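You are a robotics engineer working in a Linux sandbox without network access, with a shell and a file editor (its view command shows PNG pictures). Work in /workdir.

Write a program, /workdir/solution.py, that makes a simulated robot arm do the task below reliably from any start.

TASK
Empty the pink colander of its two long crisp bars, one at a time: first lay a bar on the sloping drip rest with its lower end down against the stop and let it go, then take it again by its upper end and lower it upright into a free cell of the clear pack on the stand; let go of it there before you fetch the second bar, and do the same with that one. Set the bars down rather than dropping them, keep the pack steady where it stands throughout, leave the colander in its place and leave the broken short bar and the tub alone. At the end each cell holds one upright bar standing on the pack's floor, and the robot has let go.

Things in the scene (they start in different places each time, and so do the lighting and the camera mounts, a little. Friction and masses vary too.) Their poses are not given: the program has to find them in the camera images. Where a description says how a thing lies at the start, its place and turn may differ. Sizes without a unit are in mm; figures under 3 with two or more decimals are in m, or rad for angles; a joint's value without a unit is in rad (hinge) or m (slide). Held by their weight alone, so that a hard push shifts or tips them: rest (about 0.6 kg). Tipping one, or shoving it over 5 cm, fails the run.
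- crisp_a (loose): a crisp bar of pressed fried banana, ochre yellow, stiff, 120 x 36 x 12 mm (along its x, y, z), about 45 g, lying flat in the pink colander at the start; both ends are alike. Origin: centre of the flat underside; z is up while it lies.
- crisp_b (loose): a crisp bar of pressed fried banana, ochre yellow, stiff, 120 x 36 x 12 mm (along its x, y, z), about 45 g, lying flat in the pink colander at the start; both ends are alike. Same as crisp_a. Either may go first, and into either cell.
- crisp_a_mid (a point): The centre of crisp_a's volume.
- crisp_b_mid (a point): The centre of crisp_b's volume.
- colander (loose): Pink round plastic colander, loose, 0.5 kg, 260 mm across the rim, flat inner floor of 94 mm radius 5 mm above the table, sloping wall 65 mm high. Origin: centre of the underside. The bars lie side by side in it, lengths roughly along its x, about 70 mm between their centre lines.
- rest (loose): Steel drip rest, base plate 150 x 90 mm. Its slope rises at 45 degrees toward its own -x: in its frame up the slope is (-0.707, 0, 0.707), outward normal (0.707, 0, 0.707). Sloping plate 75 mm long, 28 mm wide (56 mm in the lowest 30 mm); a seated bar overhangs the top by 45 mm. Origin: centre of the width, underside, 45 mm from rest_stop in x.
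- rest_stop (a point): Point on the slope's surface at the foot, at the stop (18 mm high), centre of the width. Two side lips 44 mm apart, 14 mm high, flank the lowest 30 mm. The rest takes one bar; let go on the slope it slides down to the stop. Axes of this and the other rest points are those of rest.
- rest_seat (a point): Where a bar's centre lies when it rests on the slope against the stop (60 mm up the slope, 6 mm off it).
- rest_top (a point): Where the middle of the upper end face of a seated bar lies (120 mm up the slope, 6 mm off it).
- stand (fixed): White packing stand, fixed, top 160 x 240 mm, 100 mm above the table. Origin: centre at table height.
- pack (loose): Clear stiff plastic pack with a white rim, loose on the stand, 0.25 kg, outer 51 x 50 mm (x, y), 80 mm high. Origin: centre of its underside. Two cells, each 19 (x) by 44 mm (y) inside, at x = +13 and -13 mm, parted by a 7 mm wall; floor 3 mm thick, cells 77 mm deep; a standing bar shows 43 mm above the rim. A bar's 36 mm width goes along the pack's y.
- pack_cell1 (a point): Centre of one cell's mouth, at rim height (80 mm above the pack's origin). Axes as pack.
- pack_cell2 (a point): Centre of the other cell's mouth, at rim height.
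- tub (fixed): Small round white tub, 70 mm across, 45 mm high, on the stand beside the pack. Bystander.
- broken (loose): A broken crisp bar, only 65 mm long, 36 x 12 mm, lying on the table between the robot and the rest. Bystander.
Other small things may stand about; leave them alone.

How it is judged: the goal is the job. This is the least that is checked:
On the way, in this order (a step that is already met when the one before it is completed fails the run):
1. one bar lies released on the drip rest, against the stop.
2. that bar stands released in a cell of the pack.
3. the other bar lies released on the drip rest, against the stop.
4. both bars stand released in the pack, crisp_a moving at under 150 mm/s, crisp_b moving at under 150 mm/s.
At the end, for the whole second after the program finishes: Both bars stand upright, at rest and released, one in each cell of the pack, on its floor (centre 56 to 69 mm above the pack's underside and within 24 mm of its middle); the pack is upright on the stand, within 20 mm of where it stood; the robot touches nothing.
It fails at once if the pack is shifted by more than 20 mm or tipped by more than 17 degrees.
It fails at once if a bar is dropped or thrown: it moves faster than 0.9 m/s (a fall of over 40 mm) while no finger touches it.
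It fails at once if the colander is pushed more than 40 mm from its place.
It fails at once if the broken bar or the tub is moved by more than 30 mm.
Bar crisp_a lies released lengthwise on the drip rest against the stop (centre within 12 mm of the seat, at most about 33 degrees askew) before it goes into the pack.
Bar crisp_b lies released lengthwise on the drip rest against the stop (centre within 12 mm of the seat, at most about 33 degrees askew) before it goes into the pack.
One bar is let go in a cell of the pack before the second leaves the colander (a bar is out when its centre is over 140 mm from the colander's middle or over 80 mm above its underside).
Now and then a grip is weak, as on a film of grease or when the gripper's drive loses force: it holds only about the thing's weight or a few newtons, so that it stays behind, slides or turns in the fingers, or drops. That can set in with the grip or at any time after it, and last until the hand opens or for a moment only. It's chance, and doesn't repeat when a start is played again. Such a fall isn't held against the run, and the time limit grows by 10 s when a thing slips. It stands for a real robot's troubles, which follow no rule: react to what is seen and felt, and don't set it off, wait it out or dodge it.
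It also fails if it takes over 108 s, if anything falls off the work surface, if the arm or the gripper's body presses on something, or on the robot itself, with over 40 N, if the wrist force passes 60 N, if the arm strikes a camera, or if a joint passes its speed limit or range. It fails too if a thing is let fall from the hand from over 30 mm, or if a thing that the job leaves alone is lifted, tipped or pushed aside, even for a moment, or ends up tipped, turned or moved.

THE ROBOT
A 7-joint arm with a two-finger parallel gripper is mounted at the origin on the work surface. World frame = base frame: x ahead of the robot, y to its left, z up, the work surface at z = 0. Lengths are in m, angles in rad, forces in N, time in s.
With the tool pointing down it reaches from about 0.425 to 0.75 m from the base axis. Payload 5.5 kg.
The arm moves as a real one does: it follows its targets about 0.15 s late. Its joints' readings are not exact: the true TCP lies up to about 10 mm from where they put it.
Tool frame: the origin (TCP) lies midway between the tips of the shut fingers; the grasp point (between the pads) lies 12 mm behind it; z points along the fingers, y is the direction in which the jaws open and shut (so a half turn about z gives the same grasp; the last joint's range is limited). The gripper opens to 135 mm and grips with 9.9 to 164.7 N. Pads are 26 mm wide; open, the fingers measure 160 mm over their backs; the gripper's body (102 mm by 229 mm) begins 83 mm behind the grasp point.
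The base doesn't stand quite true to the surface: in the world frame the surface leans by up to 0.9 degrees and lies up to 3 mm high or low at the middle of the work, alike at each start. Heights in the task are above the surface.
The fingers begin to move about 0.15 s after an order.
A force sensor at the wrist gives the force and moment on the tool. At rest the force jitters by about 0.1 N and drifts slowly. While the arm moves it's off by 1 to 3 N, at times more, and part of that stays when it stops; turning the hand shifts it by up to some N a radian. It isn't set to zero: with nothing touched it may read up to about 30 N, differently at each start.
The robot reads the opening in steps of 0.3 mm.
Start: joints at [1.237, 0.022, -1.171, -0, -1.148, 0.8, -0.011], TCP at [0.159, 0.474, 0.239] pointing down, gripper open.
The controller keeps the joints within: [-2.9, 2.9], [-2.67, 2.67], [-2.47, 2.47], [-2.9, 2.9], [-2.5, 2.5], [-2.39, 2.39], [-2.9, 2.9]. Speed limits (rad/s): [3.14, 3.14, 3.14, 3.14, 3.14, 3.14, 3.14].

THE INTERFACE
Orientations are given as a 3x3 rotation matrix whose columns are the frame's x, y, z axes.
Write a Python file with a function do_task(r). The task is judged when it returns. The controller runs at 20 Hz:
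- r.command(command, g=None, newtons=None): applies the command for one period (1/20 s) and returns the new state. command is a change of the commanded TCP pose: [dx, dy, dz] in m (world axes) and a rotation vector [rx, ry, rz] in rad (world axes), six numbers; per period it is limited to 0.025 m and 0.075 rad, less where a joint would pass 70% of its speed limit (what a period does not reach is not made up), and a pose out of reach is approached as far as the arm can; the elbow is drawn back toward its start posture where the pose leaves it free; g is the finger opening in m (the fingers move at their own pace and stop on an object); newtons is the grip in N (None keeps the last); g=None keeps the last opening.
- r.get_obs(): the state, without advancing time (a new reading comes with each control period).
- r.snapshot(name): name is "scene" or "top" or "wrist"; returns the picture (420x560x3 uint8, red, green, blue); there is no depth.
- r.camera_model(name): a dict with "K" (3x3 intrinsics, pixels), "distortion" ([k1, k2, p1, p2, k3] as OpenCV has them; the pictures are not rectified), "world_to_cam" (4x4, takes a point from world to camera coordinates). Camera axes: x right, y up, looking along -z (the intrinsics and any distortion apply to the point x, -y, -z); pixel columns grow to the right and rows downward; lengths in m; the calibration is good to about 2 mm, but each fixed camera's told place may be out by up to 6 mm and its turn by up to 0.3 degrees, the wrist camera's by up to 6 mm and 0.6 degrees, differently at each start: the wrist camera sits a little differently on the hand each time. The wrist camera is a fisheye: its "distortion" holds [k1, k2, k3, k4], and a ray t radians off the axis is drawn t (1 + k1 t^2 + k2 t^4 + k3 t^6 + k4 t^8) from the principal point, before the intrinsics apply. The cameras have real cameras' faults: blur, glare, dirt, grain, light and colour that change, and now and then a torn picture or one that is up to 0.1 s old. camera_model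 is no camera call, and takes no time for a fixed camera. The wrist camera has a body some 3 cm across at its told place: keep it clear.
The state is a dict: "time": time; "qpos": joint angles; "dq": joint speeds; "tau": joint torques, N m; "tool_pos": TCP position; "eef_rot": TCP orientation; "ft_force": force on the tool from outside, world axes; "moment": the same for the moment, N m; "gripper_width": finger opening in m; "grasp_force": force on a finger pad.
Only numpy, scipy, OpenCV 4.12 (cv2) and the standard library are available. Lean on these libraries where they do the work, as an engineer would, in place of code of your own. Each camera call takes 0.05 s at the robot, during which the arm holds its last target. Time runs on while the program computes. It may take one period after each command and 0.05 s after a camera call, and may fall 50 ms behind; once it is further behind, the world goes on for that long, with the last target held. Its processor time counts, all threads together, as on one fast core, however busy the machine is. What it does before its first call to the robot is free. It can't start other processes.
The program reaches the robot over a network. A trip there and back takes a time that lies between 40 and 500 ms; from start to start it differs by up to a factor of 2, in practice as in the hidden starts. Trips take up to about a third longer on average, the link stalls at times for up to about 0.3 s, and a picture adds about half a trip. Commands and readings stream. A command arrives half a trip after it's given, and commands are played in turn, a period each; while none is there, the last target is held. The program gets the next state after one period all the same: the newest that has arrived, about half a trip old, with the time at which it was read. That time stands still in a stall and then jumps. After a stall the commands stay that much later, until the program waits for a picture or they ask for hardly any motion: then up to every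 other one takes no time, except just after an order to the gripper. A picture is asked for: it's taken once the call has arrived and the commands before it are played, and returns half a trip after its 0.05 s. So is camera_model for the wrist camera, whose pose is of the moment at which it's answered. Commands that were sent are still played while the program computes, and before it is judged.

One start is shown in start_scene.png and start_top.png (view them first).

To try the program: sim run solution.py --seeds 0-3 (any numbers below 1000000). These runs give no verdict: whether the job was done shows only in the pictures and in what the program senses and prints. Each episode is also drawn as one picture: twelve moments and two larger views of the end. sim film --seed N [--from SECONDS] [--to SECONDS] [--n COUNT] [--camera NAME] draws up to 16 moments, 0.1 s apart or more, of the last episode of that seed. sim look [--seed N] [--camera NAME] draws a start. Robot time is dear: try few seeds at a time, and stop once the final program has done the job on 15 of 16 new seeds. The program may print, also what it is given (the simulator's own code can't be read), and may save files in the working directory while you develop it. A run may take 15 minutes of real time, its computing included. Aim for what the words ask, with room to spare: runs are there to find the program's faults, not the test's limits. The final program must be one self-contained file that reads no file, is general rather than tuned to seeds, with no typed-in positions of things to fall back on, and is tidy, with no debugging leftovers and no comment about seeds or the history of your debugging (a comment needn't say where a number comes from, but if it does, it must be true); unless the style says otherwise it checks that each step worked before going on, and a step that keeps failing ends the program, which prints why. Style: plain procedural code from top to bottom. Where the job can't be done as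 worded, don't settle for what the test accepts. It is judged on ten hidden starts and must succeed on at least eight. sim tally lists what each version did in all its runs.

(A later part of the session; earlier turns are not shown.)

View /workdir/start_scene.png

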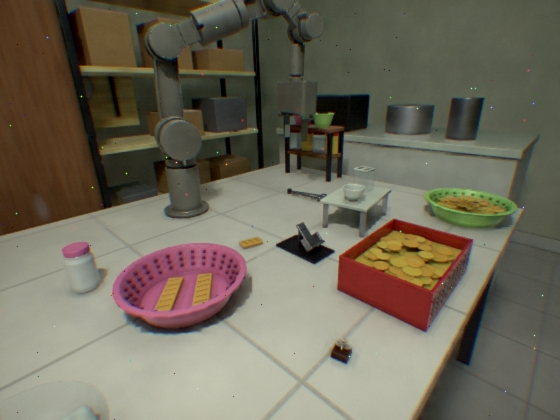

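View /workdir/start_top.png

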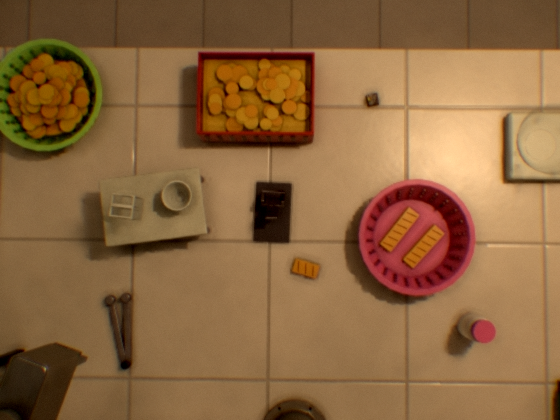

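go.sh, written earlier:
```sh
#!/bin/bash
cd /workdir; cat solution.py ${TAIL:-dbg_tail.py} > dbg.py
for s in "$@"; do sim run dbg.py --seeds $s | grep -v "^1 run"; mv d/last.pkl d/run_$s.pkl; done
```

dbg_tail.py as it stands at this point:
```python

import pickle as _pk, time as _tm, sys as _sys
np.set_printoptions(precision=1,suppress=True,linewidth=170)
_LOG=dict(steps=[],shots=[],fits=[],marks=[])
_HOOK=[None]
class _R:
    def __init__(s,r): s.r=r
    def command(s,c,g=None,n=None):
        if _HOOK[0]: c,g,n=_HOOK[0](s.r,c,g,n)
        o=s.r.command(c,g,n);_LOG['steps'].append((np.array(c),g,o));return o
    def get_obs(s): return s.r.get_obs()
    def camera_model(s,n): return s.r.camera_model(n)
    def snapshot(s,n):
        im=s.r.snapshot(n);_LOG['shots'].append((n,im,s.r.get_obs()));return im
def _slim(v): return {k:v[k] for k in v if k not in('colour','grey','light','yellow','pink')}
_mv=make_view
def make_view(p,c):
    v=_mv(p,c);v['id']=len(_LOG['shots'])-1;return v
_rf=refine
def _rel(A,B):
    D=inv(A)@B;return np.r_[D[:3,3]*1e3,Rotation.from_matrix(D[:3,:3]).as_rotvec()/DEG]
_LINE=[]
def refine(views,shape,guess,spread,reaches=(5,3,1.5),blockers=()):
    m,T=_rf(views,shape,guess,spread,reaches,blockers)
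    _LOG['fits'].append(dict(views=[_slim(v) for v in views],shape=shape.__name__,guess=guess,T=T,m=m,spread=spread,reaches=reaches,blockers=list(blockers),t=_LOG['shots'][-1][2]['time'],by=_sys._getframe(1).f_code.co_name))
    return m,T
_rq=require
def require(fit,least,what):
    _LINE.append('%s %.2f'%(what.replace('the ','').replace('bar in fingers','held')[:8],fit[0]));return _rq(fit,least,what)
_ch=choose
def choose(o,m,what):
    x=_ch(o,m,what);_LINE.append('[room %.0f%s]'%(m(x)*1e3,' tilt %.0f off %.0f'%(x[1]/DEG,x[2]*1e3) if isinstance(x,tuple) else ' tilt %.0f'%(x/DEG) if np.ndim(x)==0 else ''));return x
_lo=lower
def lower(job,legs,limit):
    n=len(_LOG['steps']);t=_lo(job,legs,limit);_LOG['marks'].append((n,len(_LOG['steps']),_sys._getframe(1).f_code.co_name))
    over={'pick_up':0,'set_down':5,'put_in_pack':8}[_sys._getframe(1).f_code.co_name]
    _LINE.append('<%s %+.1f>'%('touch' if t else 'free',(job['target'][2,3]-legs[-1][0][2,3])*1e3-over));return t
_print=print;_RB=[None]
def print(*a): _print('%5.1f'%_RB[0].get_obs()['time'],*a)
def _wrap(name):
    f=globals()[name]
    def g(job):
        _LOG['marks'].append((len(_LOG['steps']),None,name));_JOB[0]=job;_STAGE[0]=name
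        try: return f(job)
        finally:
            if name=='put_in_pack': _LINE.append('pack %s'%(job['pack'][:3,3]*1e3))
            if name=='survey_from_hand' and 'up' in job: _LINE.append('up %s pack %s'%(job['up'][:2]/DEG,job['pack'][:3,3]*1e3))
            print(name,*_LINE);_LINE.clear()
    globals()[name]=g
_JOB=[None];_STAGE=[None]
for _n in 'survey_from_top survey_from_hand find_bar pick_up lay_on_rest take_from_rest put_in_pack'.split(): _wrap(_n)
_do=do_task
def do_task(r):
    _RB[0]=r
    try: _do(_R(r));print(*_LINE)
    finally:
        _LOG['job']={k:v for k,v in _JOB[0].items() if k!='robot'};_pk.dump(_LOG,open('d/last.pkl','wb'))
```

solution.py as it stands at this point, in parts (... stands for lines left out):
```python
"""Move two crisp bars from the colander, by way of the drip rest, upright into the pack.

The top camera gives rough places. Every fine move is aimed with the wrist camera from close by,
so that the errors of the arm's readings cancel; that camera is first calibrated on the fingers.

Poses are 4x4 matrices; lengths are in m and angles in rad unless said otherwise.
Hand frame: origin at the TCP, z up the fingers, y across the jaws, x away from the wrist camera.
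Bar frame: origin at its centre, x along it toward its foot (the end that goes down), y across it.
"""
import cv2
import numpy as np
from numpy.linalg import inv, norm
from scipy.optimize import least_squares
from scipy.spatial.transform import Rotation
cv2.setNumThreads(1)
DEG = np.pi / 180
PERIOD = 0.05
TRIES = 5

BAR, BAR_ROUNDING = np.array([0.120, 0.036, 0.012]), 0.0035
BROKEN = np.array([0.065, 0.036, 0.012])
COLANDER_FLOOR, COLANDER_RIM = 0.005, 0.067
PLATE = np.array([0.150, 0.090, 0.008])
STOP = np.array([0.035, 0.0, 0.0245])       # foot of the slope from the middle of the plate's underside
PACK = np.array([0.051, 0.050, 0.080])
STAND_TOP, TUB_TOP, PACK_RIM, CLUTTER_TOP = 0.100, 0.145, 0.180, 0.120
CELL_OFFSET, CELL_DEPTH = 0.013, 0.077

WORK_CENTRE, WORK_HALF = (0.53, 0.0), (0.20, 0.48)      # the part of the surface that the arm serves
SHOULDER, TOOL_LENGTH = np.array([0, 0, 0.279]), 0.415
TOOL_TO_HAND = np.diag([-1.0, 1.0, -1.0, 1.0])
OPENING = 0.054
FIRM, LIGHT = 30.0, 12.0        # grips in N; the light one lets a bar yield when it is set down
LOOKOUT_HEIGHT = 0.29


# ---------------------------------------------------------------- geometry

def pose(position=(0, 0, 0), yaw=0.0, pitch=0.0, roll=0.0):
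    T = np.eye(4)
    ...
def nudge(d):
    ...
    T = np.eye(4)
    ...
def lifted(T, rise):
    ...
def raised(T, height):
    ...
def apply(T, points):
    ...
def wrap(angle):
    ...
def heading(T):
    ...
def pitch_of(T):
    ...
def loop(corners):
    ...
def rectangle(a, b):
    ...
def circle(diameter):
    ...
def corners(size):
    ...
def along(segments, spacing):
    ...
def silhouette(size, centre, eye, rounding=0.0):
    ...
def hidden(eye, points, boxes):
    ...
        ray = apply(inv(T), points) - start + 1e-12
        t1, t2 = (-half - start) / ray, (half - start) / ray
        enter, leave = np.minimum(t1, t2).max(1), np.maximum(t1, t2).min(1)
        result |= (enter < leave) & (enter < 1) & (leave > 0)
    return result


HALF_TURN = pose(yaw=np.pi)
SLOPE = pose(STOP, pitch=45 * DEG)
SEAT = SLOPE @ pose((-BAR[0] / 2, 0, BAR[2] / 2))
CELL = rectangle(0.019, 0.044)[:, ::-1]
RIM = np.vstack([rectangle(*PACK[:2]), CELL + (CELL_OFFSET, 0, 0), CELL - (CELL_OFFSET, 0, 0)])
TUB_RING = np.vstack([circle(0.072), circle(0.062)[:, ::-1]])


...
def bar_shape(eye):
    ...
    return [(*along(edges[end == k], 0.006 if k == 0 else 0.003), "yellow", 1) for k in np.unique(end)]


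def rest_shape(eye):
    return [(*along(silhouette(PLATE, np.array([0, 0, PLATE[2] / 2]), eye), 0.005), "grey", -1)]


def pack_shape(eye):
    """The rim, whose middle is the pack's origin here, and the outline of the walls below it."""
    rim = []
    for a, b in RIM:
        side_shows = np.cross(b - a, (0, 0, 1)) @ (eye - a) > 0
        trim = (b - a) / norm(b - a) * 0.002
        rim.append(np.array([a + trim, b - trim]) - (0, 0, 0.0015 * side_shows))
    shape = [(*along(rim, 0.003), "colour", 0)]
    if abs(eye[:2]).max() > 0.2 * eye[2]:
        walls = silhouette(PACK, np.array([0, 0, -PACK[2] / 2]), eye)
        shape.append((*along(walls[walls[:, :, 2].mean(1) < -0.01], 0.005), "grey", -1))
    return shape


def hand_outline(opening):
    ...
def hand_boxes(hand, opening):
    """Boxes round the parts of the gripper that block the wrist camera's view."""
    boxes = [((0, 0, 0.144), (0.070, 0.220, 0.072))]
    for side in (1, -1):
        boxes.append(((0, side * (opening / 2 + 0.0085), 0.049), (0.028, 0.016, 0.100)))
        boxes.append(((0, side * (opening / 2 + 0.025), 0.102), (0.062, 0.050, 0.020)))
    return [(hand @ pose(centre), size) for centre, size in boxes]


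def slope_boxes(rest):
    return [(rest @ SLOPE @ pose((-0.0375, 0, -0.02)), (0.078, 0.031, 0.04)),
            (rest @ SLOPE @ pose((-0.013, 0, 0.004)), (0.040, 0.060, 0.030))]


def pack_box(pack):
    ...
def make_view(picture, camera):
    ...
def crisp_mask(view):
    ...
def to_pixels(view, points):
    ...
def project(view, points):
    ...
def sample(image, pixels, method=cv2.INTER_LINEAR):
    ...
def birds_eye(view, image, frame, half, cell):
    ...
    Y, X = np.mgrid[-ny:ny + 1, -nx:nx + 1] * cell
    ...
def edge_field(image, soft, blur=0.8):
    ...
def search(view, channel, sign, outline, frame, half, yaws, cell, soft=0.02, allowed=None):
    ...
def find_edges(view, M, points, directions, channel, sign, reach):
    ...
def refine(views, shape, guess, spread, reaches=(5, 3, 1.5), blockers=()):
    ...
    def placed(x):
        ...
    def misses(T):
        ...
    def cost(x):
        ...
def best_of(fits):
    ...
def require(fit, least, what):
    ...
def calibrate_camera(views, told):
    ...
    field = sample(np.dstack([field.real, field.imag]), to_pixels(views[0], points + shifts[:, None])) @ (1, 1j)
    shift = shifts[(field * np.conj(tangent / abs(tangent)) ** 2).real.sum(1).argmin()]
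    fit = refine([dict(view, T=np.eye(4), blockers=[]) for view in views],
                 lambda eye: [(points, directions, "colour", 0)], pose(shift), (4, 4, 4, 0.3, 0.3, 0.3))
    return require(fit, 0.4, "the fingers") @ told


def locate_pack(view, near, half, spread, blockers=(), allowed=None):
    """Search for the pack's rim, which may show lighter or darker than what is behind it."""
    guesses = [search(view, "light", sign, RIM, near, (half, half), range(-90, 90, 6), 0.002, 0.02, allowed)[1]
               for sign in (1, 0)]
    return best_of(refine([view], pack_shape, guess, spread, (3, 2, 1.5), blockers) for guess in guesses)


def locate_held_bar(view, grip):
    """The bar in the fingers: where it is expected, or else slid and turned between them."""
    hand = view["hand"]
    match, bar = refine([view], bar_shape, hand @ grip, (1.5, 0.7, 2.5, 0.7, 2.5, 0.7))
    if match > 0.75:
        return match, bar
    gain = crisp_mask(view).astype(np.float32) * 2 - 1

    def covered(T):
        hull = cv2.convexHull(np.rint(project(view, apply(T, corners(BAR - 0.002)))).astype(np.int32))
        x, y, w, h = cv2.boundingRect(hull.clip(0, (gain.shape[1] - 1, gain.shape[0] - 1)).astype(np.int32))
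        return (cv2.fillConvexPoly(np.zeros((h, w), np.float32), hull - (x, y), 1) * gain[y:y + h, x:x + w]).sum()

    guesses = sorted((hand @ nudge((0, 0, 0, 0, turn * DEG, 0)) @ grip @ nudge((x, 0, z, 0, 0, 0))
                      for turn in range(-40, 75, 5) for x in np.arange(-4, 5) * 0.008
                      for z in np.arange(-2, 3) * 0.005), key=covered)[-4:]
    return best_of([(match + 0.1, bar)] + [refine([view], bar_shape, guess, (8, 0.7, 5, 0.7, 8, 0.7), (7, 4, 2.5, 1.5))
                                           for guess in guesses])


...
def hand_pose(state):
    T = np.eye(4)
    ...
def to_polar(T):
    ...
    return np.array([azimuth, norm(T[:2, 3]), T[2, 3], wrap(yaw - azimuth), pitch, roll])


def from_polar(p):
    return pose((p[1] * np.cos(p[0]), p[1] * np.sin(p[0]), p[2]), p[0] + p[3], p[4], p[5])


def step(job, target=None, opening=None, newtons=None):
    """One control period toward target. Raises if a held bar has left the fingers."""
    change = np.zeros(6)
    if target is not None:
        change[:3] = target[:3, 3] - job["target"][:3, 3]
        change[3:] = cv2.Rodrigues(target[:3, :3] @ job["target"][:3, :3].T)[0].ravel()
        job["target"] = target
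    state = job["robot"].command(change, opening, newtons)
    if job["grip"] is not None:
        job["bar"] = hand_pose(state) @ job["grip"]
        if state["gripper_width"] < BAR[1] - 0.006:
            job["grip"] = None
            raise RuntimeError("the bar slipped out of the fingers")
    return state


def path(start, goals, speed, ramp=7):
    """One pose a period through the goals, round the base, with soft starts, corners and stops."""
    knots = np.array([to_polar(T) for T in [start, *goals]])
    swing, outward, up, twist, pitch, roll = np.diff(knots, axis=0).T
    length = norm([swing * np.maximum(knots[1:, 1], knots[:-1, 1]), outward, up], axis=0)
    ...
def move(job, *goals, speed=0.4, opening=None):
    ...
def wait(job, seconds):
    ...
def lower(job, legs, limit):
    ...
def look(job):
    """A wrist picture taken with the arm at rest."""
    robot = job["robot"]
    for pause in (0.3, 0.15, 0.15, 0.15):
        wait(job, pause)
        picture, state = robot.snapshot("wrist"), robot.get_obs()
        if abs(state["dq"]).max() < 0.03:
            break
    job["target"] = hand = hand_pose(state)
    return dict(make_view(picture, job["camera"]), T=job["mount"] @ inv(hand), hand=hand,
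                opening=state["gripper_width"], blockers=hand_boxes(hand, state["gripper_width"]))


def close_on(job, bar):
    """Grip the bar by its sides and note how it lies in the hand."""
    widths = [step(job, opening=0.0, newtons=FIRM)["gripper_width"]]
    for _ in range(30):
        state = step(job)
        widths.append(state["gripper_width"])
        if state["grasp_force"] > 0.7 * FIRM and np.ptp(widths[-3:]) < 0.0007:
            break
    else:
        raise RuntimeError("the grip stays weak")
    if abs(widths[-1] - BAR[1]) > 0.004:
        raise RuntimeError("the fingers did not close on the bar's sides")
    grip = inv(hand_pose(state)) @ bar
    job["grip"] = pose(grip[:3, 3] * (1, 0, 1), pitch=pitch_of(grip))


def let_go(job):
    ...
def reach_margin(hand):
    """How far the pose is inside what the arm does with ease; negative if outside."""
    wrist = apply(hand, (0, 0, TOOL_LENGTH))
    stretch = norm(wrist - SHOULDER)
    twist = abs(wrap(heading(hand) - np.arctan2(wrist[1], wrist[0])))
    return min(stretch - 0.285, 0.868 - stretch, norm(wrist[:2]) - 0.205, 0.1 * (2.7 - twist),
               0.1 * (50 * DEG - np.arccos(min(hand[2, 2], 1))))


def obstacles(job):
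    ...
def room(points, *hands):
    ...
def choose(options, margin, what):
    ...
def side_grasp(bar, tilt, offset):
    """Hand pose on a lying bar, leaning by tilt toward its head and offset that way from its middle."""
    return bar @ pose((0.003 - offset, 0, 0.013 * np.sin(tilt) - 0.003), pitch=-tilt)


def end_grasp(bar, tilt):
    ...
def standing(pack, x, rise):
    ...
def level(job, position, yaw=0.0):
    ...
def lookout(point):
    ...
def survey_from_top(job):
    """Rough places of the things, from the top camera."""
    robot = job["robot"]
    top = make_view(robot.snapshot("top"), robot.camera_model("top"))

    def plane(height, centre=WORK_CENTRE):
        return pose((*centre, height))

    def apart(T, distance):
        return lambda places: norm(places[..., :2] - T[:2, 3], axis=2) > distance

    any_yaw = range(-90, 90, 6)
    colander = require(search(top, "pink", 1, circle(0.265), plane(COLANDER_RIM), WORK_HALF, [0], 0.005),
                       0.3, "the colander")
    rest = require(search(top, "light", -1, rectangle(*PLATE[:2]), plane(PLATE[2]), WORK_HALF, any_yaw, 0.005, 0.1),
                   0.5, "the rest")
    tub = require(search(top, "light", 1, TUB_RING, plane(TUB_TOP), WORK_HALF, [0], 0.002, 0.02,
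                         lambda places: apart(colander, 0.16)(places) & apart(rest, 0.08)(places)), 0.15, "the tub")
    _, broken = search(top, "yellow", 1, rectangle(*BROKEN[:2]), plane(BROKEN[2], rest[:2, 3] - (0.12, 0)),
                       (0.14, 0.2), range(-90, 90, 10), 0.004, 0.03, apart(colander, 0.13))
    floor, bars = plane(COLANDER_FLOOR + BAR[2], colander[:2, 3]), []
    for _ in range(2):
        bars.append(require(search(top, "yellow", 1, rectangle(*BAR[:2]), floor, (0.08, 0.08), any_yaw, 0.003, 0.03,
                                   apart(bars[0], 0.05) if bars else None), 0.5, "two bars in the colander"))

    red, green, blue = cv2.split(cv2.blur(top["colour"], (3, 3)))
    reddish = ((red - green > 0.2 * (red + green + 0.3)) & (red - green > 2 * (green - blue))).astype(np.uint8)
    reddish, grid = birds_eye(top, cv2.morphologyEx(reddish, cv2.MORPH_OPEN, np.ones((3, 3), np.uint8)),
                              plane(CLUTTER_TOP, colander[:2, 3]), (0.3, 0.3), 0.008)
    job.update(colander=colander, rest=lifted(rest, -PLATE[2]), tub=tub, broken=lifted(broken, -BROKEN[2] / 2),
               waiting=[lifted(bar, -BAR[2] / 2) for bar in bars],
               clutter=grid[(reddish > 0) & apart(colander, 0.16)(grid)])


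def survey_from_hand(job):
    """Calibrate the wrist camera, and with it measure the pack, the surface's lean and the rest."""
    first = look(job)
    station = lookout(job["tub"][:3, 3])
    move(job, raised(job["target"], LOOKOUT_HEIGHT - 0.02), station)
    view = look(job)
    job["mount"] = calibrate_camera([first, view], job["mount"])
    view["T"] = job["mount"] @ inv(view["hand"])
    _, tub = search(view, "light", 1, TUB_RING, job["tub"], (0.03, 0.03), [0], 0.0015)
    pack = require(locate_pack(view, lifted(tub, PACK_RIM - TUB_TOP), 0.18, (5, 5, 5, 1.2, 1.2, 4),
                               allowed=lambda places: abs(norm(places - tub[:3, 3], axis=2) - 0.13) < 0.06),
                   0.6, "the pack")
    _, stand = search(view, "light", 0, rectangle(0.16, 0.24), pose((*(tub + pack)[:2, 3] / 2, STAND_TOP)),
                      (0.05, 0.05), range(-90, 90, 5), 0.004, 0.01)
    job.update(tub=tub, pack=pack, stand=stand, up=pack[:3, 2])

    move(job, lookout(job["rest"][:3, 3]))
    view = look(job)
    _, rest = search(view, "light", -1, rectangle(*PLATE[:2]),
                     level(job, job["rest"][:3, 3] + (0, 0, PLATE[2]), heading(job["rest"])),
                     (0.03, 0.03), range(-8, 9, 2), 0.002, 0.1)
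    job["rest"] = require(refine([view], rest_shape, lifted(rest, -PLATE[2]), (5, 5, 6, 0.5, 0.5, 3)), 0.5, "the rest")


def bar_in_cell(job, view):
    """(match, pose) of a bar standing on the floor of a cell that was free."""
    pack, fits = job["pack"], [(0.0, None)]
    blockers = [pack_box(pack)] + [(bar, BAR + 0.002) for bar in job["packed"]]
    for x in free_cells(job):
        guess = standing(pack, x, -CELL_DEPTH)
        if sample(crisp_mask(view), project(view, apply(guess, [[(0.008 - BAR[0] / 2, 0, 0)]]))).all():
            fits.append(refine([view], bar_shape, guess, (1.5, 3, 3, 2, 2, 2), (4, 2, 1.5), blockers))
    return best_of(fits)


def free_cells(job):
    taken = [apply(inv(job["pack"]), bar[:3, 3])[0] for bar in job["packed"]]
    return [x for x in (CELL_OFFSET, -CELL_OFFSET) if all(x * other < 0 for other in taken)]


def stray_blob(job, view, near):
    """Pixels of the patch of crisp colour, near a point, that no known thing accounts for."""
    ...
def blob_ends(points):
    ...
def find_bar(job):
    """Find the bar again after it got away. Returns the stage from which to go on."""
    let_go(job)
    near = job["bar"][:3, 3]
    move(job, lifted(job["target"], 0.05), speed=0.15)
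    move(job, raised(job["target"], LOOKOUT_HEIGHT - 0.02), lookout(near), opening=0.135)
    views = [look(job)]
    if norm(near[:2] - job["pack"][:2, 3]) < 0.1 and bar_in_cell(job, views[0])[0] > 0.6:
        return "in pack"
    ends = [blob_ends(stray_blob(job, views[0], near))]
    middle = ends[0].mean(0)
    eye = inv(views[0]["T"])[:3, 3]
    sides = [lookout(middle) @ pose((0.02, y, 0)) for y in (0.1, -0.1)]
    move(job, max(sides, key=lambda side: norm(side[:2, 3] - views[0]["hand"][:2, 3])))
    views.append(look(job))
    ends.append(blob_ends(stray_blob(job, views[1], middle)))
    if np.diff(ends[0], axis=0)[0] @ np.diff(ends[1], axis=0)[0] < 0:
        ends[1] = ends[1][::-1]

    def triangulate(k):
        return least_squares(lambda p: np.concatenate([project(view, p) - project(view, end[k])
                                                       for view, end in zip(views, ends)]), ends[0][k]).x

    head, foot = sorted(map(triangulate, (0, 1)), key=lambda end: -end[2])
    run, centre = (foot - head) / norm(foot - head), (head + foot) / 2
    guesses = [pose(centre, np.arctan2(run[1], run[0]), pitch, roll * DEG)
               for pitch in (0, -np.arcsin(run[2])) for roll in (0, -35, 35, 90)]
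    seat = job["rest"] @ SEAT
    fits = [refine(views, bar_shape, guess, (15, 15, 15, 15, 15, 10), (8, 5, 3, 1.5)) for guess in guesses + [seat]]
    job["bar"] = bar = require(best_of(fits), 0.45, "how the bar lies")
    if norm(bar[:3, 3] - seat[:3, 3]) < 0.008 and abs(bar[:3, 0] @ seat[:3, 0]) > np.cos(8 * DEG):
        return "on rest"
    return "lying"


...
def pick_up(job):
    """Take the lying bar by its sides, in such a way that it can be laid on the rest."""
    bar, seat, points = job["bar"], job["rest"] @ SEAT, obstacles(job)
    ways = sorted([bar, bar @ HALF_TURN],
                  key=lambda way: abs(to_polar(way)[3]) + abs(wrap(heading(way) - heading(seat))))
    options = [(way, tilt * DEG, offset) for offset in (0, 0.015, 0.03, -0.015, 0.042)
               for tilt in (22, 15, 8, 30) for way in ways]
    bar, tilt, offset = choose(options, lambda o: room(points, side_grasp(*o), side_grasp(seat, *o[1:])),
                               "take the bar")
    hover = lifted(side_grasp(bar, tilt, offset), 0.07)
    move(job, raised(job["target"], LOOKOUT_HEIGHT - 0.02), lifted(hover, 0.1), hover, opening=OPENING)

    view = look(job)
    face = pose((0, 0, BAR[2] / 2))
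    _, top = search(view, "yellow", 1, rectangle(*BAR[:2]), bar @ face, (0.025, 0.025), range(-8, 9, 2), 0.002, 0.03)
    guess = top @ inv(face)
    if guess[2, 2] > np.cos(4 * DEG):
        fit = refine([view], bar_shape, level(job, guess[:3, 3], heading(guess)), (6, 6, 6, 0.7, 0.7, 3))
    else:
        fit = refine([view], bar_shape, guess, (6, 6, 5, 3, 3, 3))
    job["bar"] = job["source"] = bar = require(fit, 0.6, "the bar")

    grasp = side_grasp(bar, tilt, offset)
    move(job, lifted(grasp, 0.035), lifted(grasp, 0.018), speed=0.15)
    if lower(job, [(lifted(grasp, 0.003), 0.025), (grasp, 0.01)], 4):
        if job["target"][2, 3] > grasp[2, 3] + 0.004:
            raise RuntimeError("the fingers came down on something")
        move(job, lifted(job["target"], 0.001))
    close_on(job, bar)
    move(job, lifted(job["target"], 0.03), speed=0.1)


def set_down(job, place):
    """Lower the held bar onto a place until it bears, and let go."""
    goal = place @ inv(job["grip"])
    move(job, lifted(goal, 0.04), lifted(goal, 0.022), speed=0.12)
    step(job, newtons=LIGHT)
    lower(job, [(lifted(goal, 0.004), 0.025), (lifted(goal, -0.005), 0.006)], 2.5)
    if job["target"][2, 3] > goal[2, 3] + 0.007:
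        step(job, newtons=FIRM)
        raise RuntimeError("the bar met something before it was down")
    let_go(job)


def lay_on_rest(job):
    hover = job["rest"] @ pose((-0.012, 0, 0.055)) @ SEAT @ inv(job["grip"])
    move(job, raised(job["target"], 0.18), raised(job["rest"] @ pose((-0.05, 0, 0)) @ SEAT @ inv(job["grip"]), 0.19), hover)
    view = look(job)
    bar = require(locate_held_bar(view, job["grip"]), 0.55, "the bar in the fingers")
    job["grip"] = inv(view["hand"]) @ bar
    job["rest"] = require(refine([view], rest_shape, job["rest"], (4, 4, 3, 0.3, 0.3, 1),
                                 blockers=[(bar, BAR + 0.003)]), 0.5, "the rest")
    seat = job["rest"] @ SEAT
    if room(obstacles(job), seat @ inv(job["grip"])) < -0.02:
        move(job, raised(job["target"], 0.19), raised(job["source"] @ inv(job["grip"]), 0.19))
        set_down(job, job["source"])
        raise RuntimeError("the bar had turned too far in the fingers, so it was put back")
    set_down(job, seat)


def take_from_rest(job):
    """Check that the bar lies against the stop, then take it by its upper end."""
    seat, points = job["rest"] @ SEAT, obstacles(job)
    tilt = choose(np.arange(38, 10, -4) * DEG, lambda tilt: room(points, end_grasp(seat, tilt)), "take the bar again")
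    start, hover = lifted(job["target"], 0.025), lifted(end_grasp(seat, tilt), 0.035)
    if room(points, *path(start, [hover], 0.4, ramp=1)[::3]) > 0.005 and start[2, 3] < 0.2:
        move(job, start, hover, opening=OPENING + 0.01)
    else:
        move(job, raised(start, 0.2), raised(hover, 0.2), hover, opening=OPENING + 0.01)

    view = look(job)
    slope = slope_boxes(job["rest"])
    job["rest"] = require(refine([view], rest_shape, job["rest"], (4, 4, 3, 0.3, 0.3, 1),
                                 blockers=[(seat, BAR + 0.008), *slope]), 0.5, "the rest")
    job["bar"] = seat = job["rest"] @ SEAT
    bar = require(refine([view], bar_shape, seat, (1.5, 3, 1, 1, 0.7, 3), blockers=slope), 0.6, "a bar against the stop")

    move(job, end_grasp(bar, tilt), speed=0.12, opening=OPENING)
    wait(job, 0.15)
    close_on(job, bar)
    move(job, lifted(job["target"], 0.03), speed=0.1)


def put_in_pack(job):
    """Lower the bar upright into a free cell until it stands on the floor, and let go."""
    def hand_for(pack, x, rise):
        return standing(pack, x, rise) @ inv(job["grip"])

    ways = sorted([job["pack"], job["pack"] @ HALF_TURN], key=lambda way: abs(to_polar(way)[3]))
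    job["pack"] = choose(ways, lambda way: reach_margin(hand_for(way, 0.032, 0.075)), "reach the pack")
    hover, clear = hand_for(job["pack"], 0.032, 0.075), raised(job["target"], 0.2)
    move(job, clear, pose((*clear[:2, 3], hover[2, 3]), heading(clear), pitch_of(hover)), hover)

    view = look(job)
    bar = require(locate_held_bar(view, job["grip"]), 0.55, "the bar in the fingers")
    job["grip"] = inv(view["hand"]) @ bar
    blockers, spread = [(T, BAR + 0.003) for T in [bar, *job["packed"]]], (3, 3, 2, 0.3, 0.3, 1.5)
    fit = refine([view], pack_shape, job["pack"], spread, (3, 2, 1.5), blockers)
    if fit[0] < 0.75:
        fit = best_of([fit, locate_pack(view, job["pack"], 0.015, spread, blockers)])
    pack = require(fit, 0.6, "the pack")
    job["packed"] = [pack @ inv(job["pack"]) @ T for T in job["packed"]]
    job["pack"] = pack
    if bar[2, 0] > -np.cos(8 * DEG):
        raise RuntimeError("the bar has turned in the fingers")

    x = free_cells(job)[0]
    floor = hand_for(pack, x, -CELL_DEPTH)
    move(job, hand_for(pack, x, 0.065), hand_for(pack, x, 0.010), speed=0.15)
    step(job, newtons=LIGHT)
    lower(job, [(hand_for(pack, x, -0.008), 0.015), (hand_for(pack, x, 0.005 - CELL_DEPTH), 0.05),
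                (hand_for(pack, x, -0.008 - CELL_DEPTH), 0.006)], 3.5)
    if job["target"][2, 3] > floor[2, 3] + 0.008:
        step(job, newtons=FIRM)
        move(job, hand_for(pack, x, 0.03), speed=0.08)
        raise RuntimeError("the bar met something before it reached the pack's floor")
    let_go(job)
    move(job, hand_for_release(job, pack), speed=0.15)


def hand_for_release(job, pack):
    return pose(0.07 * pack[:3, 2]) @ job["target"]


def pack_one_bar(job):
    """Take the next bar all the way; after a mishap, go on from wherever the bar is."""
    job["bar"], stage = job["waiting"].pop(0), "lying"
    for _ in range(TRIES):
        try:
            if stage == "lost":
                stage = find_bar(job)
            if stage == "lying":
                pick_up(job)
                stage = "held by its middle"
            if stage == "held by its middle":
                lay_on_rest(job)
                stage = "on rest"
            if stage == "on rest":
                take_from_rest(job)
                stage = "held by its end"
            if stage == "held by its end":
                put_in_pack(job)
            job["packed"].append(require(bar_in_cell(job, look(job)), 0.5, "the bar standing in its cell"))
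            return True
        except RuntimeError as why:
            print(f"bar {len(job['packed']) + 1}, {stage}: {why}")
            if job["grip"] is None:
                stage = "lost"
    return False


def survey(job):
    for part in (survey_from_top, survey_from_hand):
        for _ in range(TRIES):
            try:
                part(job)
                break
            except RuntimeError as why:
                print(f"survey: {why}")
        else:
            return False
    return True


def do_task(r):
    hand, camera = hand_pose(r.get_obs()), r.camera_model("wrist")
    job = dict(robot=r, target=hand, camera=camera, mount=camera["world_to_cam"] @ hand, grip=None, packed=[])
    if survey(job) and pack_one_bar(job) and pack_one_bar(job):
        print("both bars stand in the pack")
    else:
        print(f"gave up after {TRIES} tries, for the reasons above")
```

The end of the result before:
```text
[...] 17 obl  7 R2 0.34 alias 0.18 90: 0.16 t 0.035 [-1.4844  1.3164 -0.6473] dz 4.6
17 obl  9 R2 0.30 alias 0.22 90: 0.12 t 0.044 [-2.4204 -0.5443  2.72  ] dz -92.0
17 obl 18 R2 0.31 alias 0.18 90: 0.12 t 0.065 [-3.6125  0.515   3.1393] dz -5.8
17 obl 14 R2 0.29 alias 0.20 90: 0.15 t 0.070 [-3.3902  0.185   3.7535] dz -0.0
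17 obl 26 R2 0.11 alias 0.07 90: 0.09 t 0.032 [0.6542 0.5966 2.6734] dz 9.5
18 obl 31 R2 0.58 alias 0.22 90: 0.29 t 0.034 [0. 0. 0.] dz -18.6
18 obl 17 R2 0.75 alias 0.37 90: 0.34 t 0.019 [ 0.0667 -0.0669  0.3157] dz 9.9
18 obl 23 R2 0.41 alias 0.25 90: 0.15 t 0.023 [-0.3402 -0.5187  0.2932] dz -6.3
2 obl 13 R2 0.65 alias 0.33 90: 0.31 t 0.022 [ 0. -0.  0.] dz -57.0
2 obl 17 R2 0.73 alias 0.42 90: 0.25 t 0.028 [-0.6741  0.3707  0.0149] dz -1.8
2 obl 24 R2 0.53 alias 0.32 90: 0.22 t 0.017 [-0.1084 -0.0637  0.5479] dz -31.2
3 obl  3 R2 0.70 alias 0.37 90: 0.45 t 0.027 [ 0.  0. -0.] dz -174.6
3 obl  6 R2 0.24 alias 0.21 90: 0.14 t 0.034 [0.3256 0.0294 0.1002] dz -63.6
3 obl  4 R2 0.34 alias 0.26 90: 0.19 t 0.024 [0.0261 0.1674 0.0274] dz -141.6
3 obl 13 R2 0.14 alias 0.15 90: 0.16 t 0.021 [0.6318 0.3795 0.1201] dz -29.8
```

```bash
cd /workdir; cp solution.py sol_v2.py; python3 - <<'E'
import re
s=open('solution.py').read()
def rep(a,b,n=1):
    global s
    assert s.count(a)>=1,a
    assert n!=1 or s.count(a)==1,a
    s=s.replace(a,b)
def func(name,new):
    global s
    m=re.search(r'^def %s\(.*?(?=^\S|\Z)'%name,s.replace('\ndef %s('%name,'\ndef %s('%name),re.S|re.M)
    i=s.index('def %s('%name);j=i+3
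    j=re.compile(r'^\S',re.M).search(s,s.index('\n',i)).start() if re.compile(r'^\S',re.M).search(s,s.index('\n',i)) else len(s)
    s=s[:i]+(new.strip('\n')+'\n\n\n' if new else '')+s[j:]
rep('''The top camera gives rough places. Every fine move is aimed with the wrist camera from close by,
so that the errors of the arm's readings cancel; that camera is first calibrated on the fingers.

Poses are 4x4 matrices; lengths are in m and angles in rad unless said otherwise.
''','''The top camera gives rough places. Every fine move is aimed with the wrist camera, which is first
calibrated on the fingers, and a bar is only let go once the wrist feels it bear.

Poses are 4x4 matrices in the frame of the work surface (z = 0 on it); lengths are in m and angles
in rad unless said otherwise.
''')
rep('''SHOULDER, TOOL_LENGTH = np.array([0, 0, 0.279]), 0.415
''','''TOOL_LENGTH = 0.415
JOINT_AXES = np.array([(0, 0, 1), (0, 1, 0), (0, -1, 0), (0, 0, 1), (0, -1, 0), (0, 1, 0), (0, 0, 1)])
LINKS = np.array([(0, 0, 0.2786), (0, 0, 0), (0, 0.0213, 0.3138), (0, 0, 0.4246), (0, 0, 0),
                  (0, -0.0156, 0.1367), (0, 0, 0)])
# Calibration of arm and surface, fitted to wrist pictures of the lines between the surface's tiles.
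JOINT_ERRORS = np.array([0, 2.6, -6.3, 4.6, -0.5, 7.1, 3.1]) / 1000
SURFACE_HEIGHT, SURFACE_LEAN = -0.0055, (-0.0059, -0.0099)      # at the arm's base; about x and y
''')
rep("COLANDER_FLOOR, COLANDER_RIM = 0.005, 0.067","COLANDER_FLOOR, COLANDER_RIM = 0.005, 0.067")
rep("FIRM, LIGHT = 30.0, 12.0","FIRM, LIGHT = 30.0, 10.0")
rep("TRIES = 5","TRIES = 6")
rep("HALF_TURN = pose(yaw=np.pi)\n","SURFACE = nudge((0, 0, SURFACE_HEIGHT, *SURFACE_LEAN, 0))\nHALF_TURN = pose(yaw=np.pi)\n")
func('pack_shape','''
def pack_layers(points, eye):
    """How much of the rim's top, its sides, the clear walls and the floor lies on each line of sight.

    The points are in the rim's plane; the pack's frame has its origin in the middle of the rim.
    """
    ray = (points - eye) / eye[2]

    def inside(margin):
        return np.clip(margin / 0.002 + 0.5, 0, 1)

    def within(p):
        return inside(PACK[0] / 2 - abs(p[..., 0])) * inside(PACK[1] / 2 - abs(p[..., 1]))

    def crossings(k, depth):
        total = 0
        for middle, half in PACK_WALLS[k]:
            gap = points[..., k] - middle - np.sign(eye[k] - middle) * half
            across = points[..., 1 - k] + np.clip(-gap / (ray[..., k] + 1e-9), 0, depth) * ray[..., 1 - k]
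            total = total + abs(inside(gap) - inside(gap + depth * ray[..., k])) * inside(0.025 - abs(across))
        return total

    top = within(points) - inside(0.0095 - abs(abs(points[..., 0]) - CELL_OFFSET)) * inside(0.022 - abs(points[..., 1]))
    sides = [crossings(k, 0.004) for k in (0, 1)]
    clear = np.clip(1 - top - sum(sides), 0, 1)
    walls = [clear * crossings(k, PACK[2]) for k in (0, 1)]
    return np.dstack([top, *sides, *walls, clear * within(points + PACK[2] * ray)])
''')
rep("STAND_TOP, TUB_TOP","PACK_WALLS = (((-0.024, 0.0015), (0.0, 0.0035), (0.024, 0.0015)),      # middle and half thickness,\n              ((-0.0235, 0.0015), (0.0235, 0.0015)))                   # across x and across y\nSTAND_TOP, TUB_TOP")
rep("boxes = [((0, 0, 0.144), (0.070, 0.220, 0.072))]","boxes = [((0, 0, 0.149), (0.074, 0.220, 0.068))]")
rep("0.025), 0.102), (0.062, 0.050, 0.020))","0.025), 0.104), (0.060, 0.048, 0.020))")
func('slope_boxes','')
func('locate_pack','''
def locate_pack(view, guess, blockers=()):
    """(share of the picture's detail explained, pose) of the pack within some mm of guess.

    The brightness of each layer is left free, since it changes with the light.
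    """
    def detail(image):
        return cv2.GaussianBlur(image, (0, 0), 0.7) - cv2.GaussianBlur(image, (0, 0), 2.5)

    def placed(x):
        return guess @ nudge((x[0] / 1000, x[1] / 1000, 0, 0, 0, x[2] * DEG))

    def unexplained(x):
        to_pack = inv(placed(x))
        layers = detail(pack_layers(apply(to_pack, grid), apply(to_pack, eye)))[seen]
        shades = np.linalg.solve(layers.T @ layers + 0.01 * np.eye(6), layers.T @ image)
        return (image - layers @ shades).ravel() / (norm(image) + 1e-9)

    eye = inv(view["T"])[:3, 3]
    local = apply(inv(guess), eye)
    skew = local[:2] * PACK[2] / 2 / (local[2] + PACK[2])
    patch, grid = birds_eye(view, view["colour"], guess @ pose((*skew, 0)), 0.034 + abs(skew), 0.00125)
    blocked = hidden(eye, (1.3 * grid - 0.3 * eye).reshape(-1, 3), [*view["blockers"], *blockers])
    seen = cv2.dilate(blocked.reshape(grid.shape[:2]).astype(np.uint8), np.ones((5, 5))) == 0
    if seen.mean() < 0.25:
        return 0.0, guess
    image = np.tanh(detail(np.log(patch + 0.1)) / 0.04)[seen].astype(float)
    starts = [np.array((x, y, 0.0)) for x in np.arange(-6, 7, 2) for y in np.arange(-6, 7, 2)]
    start = min(starts, key=lambda x: norm(unexplained(x)) ** 2 + 0.005 * norm(x))
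    x = least_squares(unexplained, start, method="lm", ftol=1e-3, x_scale=1.0).x
    return 1 - norm(unexplained(x)) ** 2, placed(x)
''')
rep("hand @ grip, (1.5, 0.7, 2.5, 0.7, 2.5, 0.7))\n    if match > 0.75:","hand @ grip, (1, 1.5, 2, 1, 2, 2.5))\n    if match > 0.8:")
rep("(8, 0.7, 5, 0.7, 8, 0.7), (7, 4, 2.5, 1.5))","(8, 1.5, 5, 1, 8, 2.5), (7, 4, 2.5, 1.5))")
rep("[(match + 0.1, bar)]","[(match + 0.15, bar)]")
func('hand_pose','''
def read_pose(state):
    """The hand's pose as the controller has it."""
    T = np.eye(4)
    T[:3, :3], T[:3, 3] = state["eef_rot"], state["tool_pos"]
    return T @ TOOL_TO_HAND


def hand_pose(state):
    """The hand's pose over the surface, by the calibrated arm."""
    T = inv(SURFACE)
    for link, axis, angle in zip(LINKS, JOINT_AXES, state["qpos"] + JOINT_ERRORS):
        T = T @ nudge((*link, *axis * angle))
    return T @ nudge((0, 0, TOOL_LENGTH, 0, 0, 0)) @ TOOL_TO_HAND


def start_from(job, state):
    """Count further commands from the pose in which the arm rests."""
    job["target"], job["sent"] = hand_pose(state), read_pose(state)
''')
func('step','''
def step(job, target=None, opening=None, newtons=None):
    """One control period toward target. Raises if a held bar has left the fingers."""
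    change = np.zeros(6)
    if target is not None:
        state = job["robot"].get_obs()
        send = read_pose(state) @ inv(hand_pose(state)) @ target
        change[:3] = send[:3, 3] - job["sent"][:3, 3]
        change[3:] = Rotation.from_matrix(send[:3, :3] @ job["sent"][:3, :3].T).as_rotvec()
        job["target"], job["sent"] = target, send
    state = job["robot"].command(change, opening, newtons)
    if job["grip"] is not None and state["gripper_width"] < BAR[1] - 0.006:
        job["bar"], job["grip"] = hand_pose(state) @ job["grip"], None
        raise RuntimeError("the bar slipped out of the fingers")
    return state
''')
rep("    job[\"target\"] = hand = hand_pose(state)\n","    start_from(job, state)\n    hand = job[\"target\"]\n")
rep('''    job["grip"] = pose(grip[:3, 3] * (1, 0, 1), pitch=pitch_of(grip))
''','''    job["grip"] = pose((0, inv(grip)[1, 3], 0)) @ grip
''')
rep("norm(wrist - SHOULDER)","norm(wrist - LINKS[0])")
func('level','')
rep("0.013 * np.sin(tilt) - 0.003)","0.013 * np.sin(tilt) - 0.0035)")
rep('''    top = make_view(robot.snapshot("top"), robot.camera_model("top"))
''','''    top = make_view(robot.snapshot("top"), robot.camera_model("top"))
    top["T"] = top["T"] @ SURFACE
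''')
func('survey_from_hand','''
def survey_from_hand(job):
    """Calibrate the wrist camera, and with it measure the things on the stand and the rest."""
    first = look(job)
    move(job, raised(job["target"], LOOKOUT_HEIGHT - 0.02), lookout(job["tub"][:3, 3]) @ pose((0.03, 0, 0)))
    view = look(job)
    job["mount"] = calibrate_camera([first, view], job["mount"])
    view["T"] = job["mount"] @ inv(view["hand"])
    _, tub = search(view, "light", 1, TUB_RING, job["tub"], (0.03, 0.03), [0], 0.0015)
    guesses = [search(view, "light", sign, RIM, lifted(tub, PACK_RIM - TUB_TOP), (0.18, 0.18), range(-90, 90, 6), 0.002,
                      allowed=lambda places: abs(norm(places - tub[:3, 3], axis=2) - 0.13) < 0.06)[1]
               for sign in (1, 0)]
    pack = require(best_of(locate_pack(view, guess @ pose(yaw=turn)) for guess in guesses for turn in (0, np.pi / 2)),
                   0.25, "the pack")
    _, stand = search(view, "light", 0, rectangle(0.16, 0.24), pose((*(tub + pack)[:2, 3] / 2, STAND_TOP)),
                      (0.05, 0.05), range(-90, 90, 5), 0.004, 0.01)
    job.update(tub=tub, pack=pack, stand=stand)

    move(job, lookout(job["rest"][:3, 3]))
    view = look(job)
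    _, rest = search(view, "light", -1, rectangle(*PLATE[:2]), lifted(job["rest"], PLATE[2]), (0.03, 0.03),
                     range(-8, 9, 2), 0.002, 0.1)
    job["rest"] = lifted(rest, -PLATE[2])
    measure_rest(job, view)


def measure_rest(job, view, *bars):
    fit = refine([view], rest_shape, job["rest"], (3, 3, 0.1, 0.01, 0.01, 1.5), blockers=[(T, BAR + 0.003) for T in bars])
    job["rest"] = require(fit, 0.5, "the rest")


def bar_on_seat(job, views):
    """(match, pose) of a bar lying on the slope against the stop."""
    seat = job["rest"] @ SEAT
    match, bar = refine(views, bar_shape, seat, (1.5, 3, 0.7, 1, 0.5, 3))
    return match * (abs(apply(inv(seat), bar[:3, 3])) < (0.004, 0.008, 0.003)).all(), bar
''')
rep('''    seat = job["rest"] @ SEAT
    fits = [refine(views, bar_shape, guess, (15, 15, 15, 15, 15, 10), (8, 5, 3, 1.5)) for guess in guesses + [seat]]
    job["bar"] = bar = require(best_of(fits), 0.45, "how the bar lies")
    if norm(bar[:3, 3] - seat[:3, 3]) < 0.008 and abs(bar[:3, 0] @ seat[:3, 0]) > np.cos(8 * DEG):
        return "on rest"
    return "lying"
''','''    fits = [refine(views, bar_shape, guess, (15, 15, 15, 15, 15, 10), (8, 5, 3, 1.5)) for guess in guesses]
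    match, seated = bar_on_seat(job, views)
    if match > max(0.6, best_of(fits)[0] - 0.15):
        job["bar"] = seated
        return "on rest"
    job["bar"] = bar = require(best_of(fits), 0.45, "how the bar lies")
    floor = STAND_TOP if bar[2, 3] > 0.06 else COLANDER_FLOOR * (norm(bar[:2, 3] - job["colander"][:2, 3]) < 0.1)
    if bar[2, 2] > np.cos(6 * DEG) and abs(bar[2, 3] - BAR[2] / 2 - floor) < 0.004:
        job["bar"] = pose((*bar[:2, 3], floor + BAR[2] / 2), heading(bar))
    return "lying"
''')
rep('''    guess = top @ inv(face)
    if guess[2, 2] > np.cos(4 * DEG):
        fit = refine([view], bar_shape, level(job, guess[:3, 3], heading(guess)), (6, 6, 6, 0.7, 0.7, 3))
    else:
        fit = refine([view], bar_shape, guess, (6, 6, 5, 3, 3, 3))
    job["bar"] = job["source"] = bar = require(fit, 0.6, "the bar")
''','''    spread = (4, 4, 0.3, 0.1, 0.1, 3) if bar[2, 2] > np.cos(DEG) else (4, 4, 3, 3, 3, 3)
    job["bar"] = job["source"] = bar = require(refine([view], bar_shape, top @ inv(face), spread), 0.6, "the bar")
''')
rep("[(lifted(goal, 0.004), 0.025), (lifted(goal, -0.005), 0.006)], 2.5)","[(lifted(goal, 0.003), 0.025), (lifted(goal, -0.005), 0.004)], 2.0)")
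rep('''    job["rest"] = require(refine([view], rest_shape, job["rest"], (4, 4, 3, 0.3, 0.3, 1),
                                 blockers=[(bar, BAR + 0.003)]), 0.5, "the rest")
''','''    measure_rest(job, view, bar)
''')
rep('''    set_down(job, seat)
''','''    set_down(job, seat)
    move(job, lifted(job["target"], 0.05), speed=0.15, opening=0.1)
    view = look(job)
    measure_rest(job, view, seat)
    job["bar"] = require(bar_on_seat(job, [view]), 0.65, "the bar against the stop")
''')
rep('''    goal = place @ inv(job["grip"])
''','''    job["bar"], goal = place, place @ inv(job["grip"])
''')
func('take_from_rest','''
def take_from_rest(job):
    """Take the seated bar by its upper end."""
    bar, points = job["bar"], obstacles(job)
    tilt = choose(np.arange(38, 10, -4) * DEG, lambda tilt: room(points, end_grasp(bar, tilt)), "take the bar again")
    grasp, start = end_grasp(bar, tilt), job["target"]
    route = [lifted(grasp, 0.035)]
    if start[2, 3] > 0.2 or room(points, *path(start, route, 0.4, ramp=1)[::3]) < 0.005:
        route = [raised(start, 0.2), raised(grasp, 0.2), *route]
    move(job, *route, opening=OPENING + 0.006)
    if lower(job, [(grasp, 0.05)], 6):
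        raise RuntimeError("the fingers came down on something")
    close_on(job, bar)
    move(job, lifted(job["target"], 0.03), speed=0.1)
''')
rep('''    blockers, spread = [(T, BAR + 0.003) for T in [bar, *job["packed"]]], (3, 3, 2, 0.3, 0.3, 1.5)
    fit = refine([view], pack_shape, job["pack"], spread, (3, 2, 1.5), blockers)
    if fit[0] < 0.75:
        fit = best_of([fit, locate_pack(view, job["pack"], 0.015, spread, blockers)])
    pack = require(fit, 0.6, "the pack")
''','''    pack = require(locate_pack(view, job["pack"], [(T, BAR + 0.002) for T in [bar, *job["packed"]]]), 0.2, "the pack")
''')
rep('''    floor = hand_for(pack, x, -CELL_DEPTH)
''','''    job["bar"], floor = standing(pack, x, -CELL_DEPTH), hand_for(pack, x, -CELL_DEPTH)
''')
rep("(hand_for(pack, x, 0.005 - CELL_DEPTH), 0.05),\n                (hand_for(pack, x, -0.008 - CELL_DEPTH), 0.006)], 3.5)","(hand_for(pack, x, 0.004 - CELL_DEPTH), 0.05),\n                (hand_for(pack, x, -0.008 - CELL_DEPTH), 0.004)], 3.0)")
rep("move(job, hand_for_release(job, pack), speed=0.15)","move(job, lifted(job[\"target\"], 0.07), speed=0.15)")
func('hand_for_release','')
rep('''    hand, camera = hand_pose(r.get_obs()), r.camera_model("wrist")
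    job = dict(robot=r, target=hand, camera=camera, mount=camera["world_to_cam"] @ hand, grip=None, packed=[])
''','''    camera, state = r.camera_model("wrist"), r.get_obs()
    job = dict(robot=r, camera=camera, mount=camera["world_to_cam"] @ read_pose(state), grip=None, packed=[])
    start_from(job, state)
''')
open('solution.py','w').write(s)

d=open('dbg_tail.py').read()
d=d.replace("_rq=require","""_lp=locate_pack
def locate_pack(view,guess,blockers=()):
    m,T=_lp(view,guess,blockers)
    _LOG['fits'].append(dict(views=[_slim(view)],shape='pack_shape',guess=guess,T=T,m=m,blockers=list(blockers),t=_LOG['shots'][-1][2]['time'],by='pack'));return m,T
_lh=locate_held_bar
def locate_held_bar(view,grip):
    m,T=_lh(view,grip);_LINE.append('d%s'%_rel(view['hand']@grip,T));return m,T
_bs=bar_on_seat
def bar_on_seat(job,views):
    m,T=_bs(job,views);_LINE.append('seat%s rest%s'%(_rel(job['rest']@SEAT,T)[[0,1,2,5]],job['rest'][:2,3]*1e3));return m,T
_rq=require""")
d=d.replace("{'pick_up':0,","{'pick_up':0,'take_from_rest':0,").replace("""if name=='survey_from_hand' and 'up' in job: _LINE.append('up %s pack %s'%(job['up'][:2]/DEG,job['pack'][:3,3]*1e3))""","""if name=='survey_from_hand' and 'pack' in job: _LINE.append('rest %s %.0f pack %s'%(job['rest'][:2,3]*1e3,heading(job['rest'])/DEG,job['pack'][:2,3]*1e3))""").replace("(job['pack'][:3,3]*1e3))\n","(job['pack'][:2,3]*1e3))\n")
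d=d.replace("    _LINE.append('<%s %+.1f>'%('touch' if t else 'free',(job['target'][2,3]-legs[-1][0][2,3])*1e3-over));return t","    if t or over: _LINE.append('<%s %+.1f>'%('touch' if t else 'free',(job['target'][2,3]-legs[-1][0][2,3])*1e3-over))\n    return t")
open('dbg_tail.py','w').write(d)
d=open('show.py').read()
d=d.replace("L=pickle","S.pack_shape=lambda eye:[along(RIM,.003),along(silhouette(PACK,np.array([0,0,-.04]),eye),.005)]\nL=pickle")
open('show.py','w').write(d)
E
./go.sh 3 17
```

```text
seed 3: ran (62.01 s, 1.23 s of it while the program computed)
  peaks (forces smoothed over 0.04 s; joint_speed as a share of its limit): {'wrist_N': 24.31, 'joint_speed': 0.51}
  printed:
      0.5 survey_from_top colander 0.90 rest 0.89 tub 0.79 two bars 0.94 two bars 0.93
      5.8 survey_from_hand fingers 0.91 pack 0.46 rest 0.95 rest [471.4  41.9] -7 pack [610.9 264.4]
     11.4 pick_up [room 14 tilt 22 off 30] bar 0.99
     17.6 lay_on_rest d[ 0.3  0.5 -0.7  0.1  1.3  0.2] held 0.97 rest 1.00 <touch +1.7> rest 0.99 seat[-0.5  0.6 -0.1  0.1] rest[470.9  42.2] bar agai 0.72
     21.6 take_from_rest [room 18 tilt 30]
     31.1 put_in_pack [room 32] d[ 0.1  1.2  1.3  0.2 -1.4 -0.3] held 0.96 pack 0.66 <touch +0.4> pack [612.4 264.8]
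     37.6 pick_up bar stan 1.00 [room 14 tilt 22 off 30] bar 1.00
     44.4 lay_on_rest d[ 0.1  0.6 -1.1  0.1  0.8  0.3] held 0.98 rest 1.00 <touch -0.2> rest 1.00 seat[-0.5  0.4 -0.1  0.3] rest[471.1  43.5] bar agai 0.72
     48.4 take_from_rest [room 18 tilt 30]
     60.0 put_in_pack [room 31] d[ 0.2  1.2 -1.9  0.1  1.9 -0.3] held 0.98 pack 0.50 <free -8.0> pack [612.7 264.8]
     60.6 both bars stand in the pack
     60.6 bar stan 1.00
seed 3 drawn, picture: /workdir/pics/film_13_3.png
seed 17: ran (85.54 s, 1.57 s of it while the program computed)
  peaks (forces smoothed over 0.04 s; joint_speed as a share of its limit): {'wrist_N': 19.2, 'joint_speed': 0.56}
  printed:
      0.6 survey_from_top colander 0.93 rest 0.95 tub 0.43 two bars 0.94 two bars 0.93
      7.8 survey_from_hand fingers 0.92 pack 0.46 rest 1.00 rest [ 650. -132.] -37 pack [ 399.7 -245.1]
     13.9 pick_up [room 14 tilt 22 off 0] bar 1.00
     20.5 lay_on_rest d[ 0.4  0.3  0.2  0.1 -0.2 -0.2] held 0.96 rest 1.00 <touch +0.2> rest 1.00 seat[ 0.5 -0.2 -0.2  0. ] rest[ 650.8 -132.7] bar agai 1.00
     24.8 take_from_rest [room 21 tilt 38]
     25.0 put_in_pack [room 75] pack [ 399.7 -245.1]
     25.0 bar 1, held by its end: the bar slipped out of the fingers
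     30.1 find_bar seat[ 0.3  0.  -0.1 -0.3] rest[ 650.8 -132.7] how bar  0.90
     35.6 pick_up [room 16 tilt 22 off 0] bar 1.00
     42.1 lay_on_rest d[-0.2  0.6  0.2  0.2 -0.9 -0.6] held 0.99 rest 1.00 <touch +0.8> rest 1.00 seat[ 0.3 -0.1  0.1  0.1] rest[ 651.6 -133.2] bar agai 1.00
     46.3 take_from_rest [room 21 tilt 38]
     55.9 put_in_pack [room 75] d[ 0.2  0.5  0.8  0.  -0.4 -0.2] held 0.94 pack 0.61 <touch -1.4> pack [ 398. -246.]
     63.0 pick_up bar stan 1.00 [room 14 tilt 22 off 0] bar 0.94
     69.5 lay_on_rest d[ 0.4  0.4  0.3  0.  -0.3 -0.1] held 0.94 rest 1.00 <touch +0.3> rest 1.00 seat[-0.  -0.7 -0.2  0.1] rest[ 651.9 -133.7] bar agai 1.00
     73.7 take_from_rest [room 21 tilt 38]
     83.5 put_in_pack [room 75] d[ 0.2  0.4  0.9 -0.1  0.2 -0.2] held 0.96 pack 0.50 <touch -1.3> pack [ 397.5 -245.4]
     84.1 both bars stand in the pack
     84.1 bar stan 0.71
seed 17 drawn, picture: /workdir/pics/film_14_17.png
```

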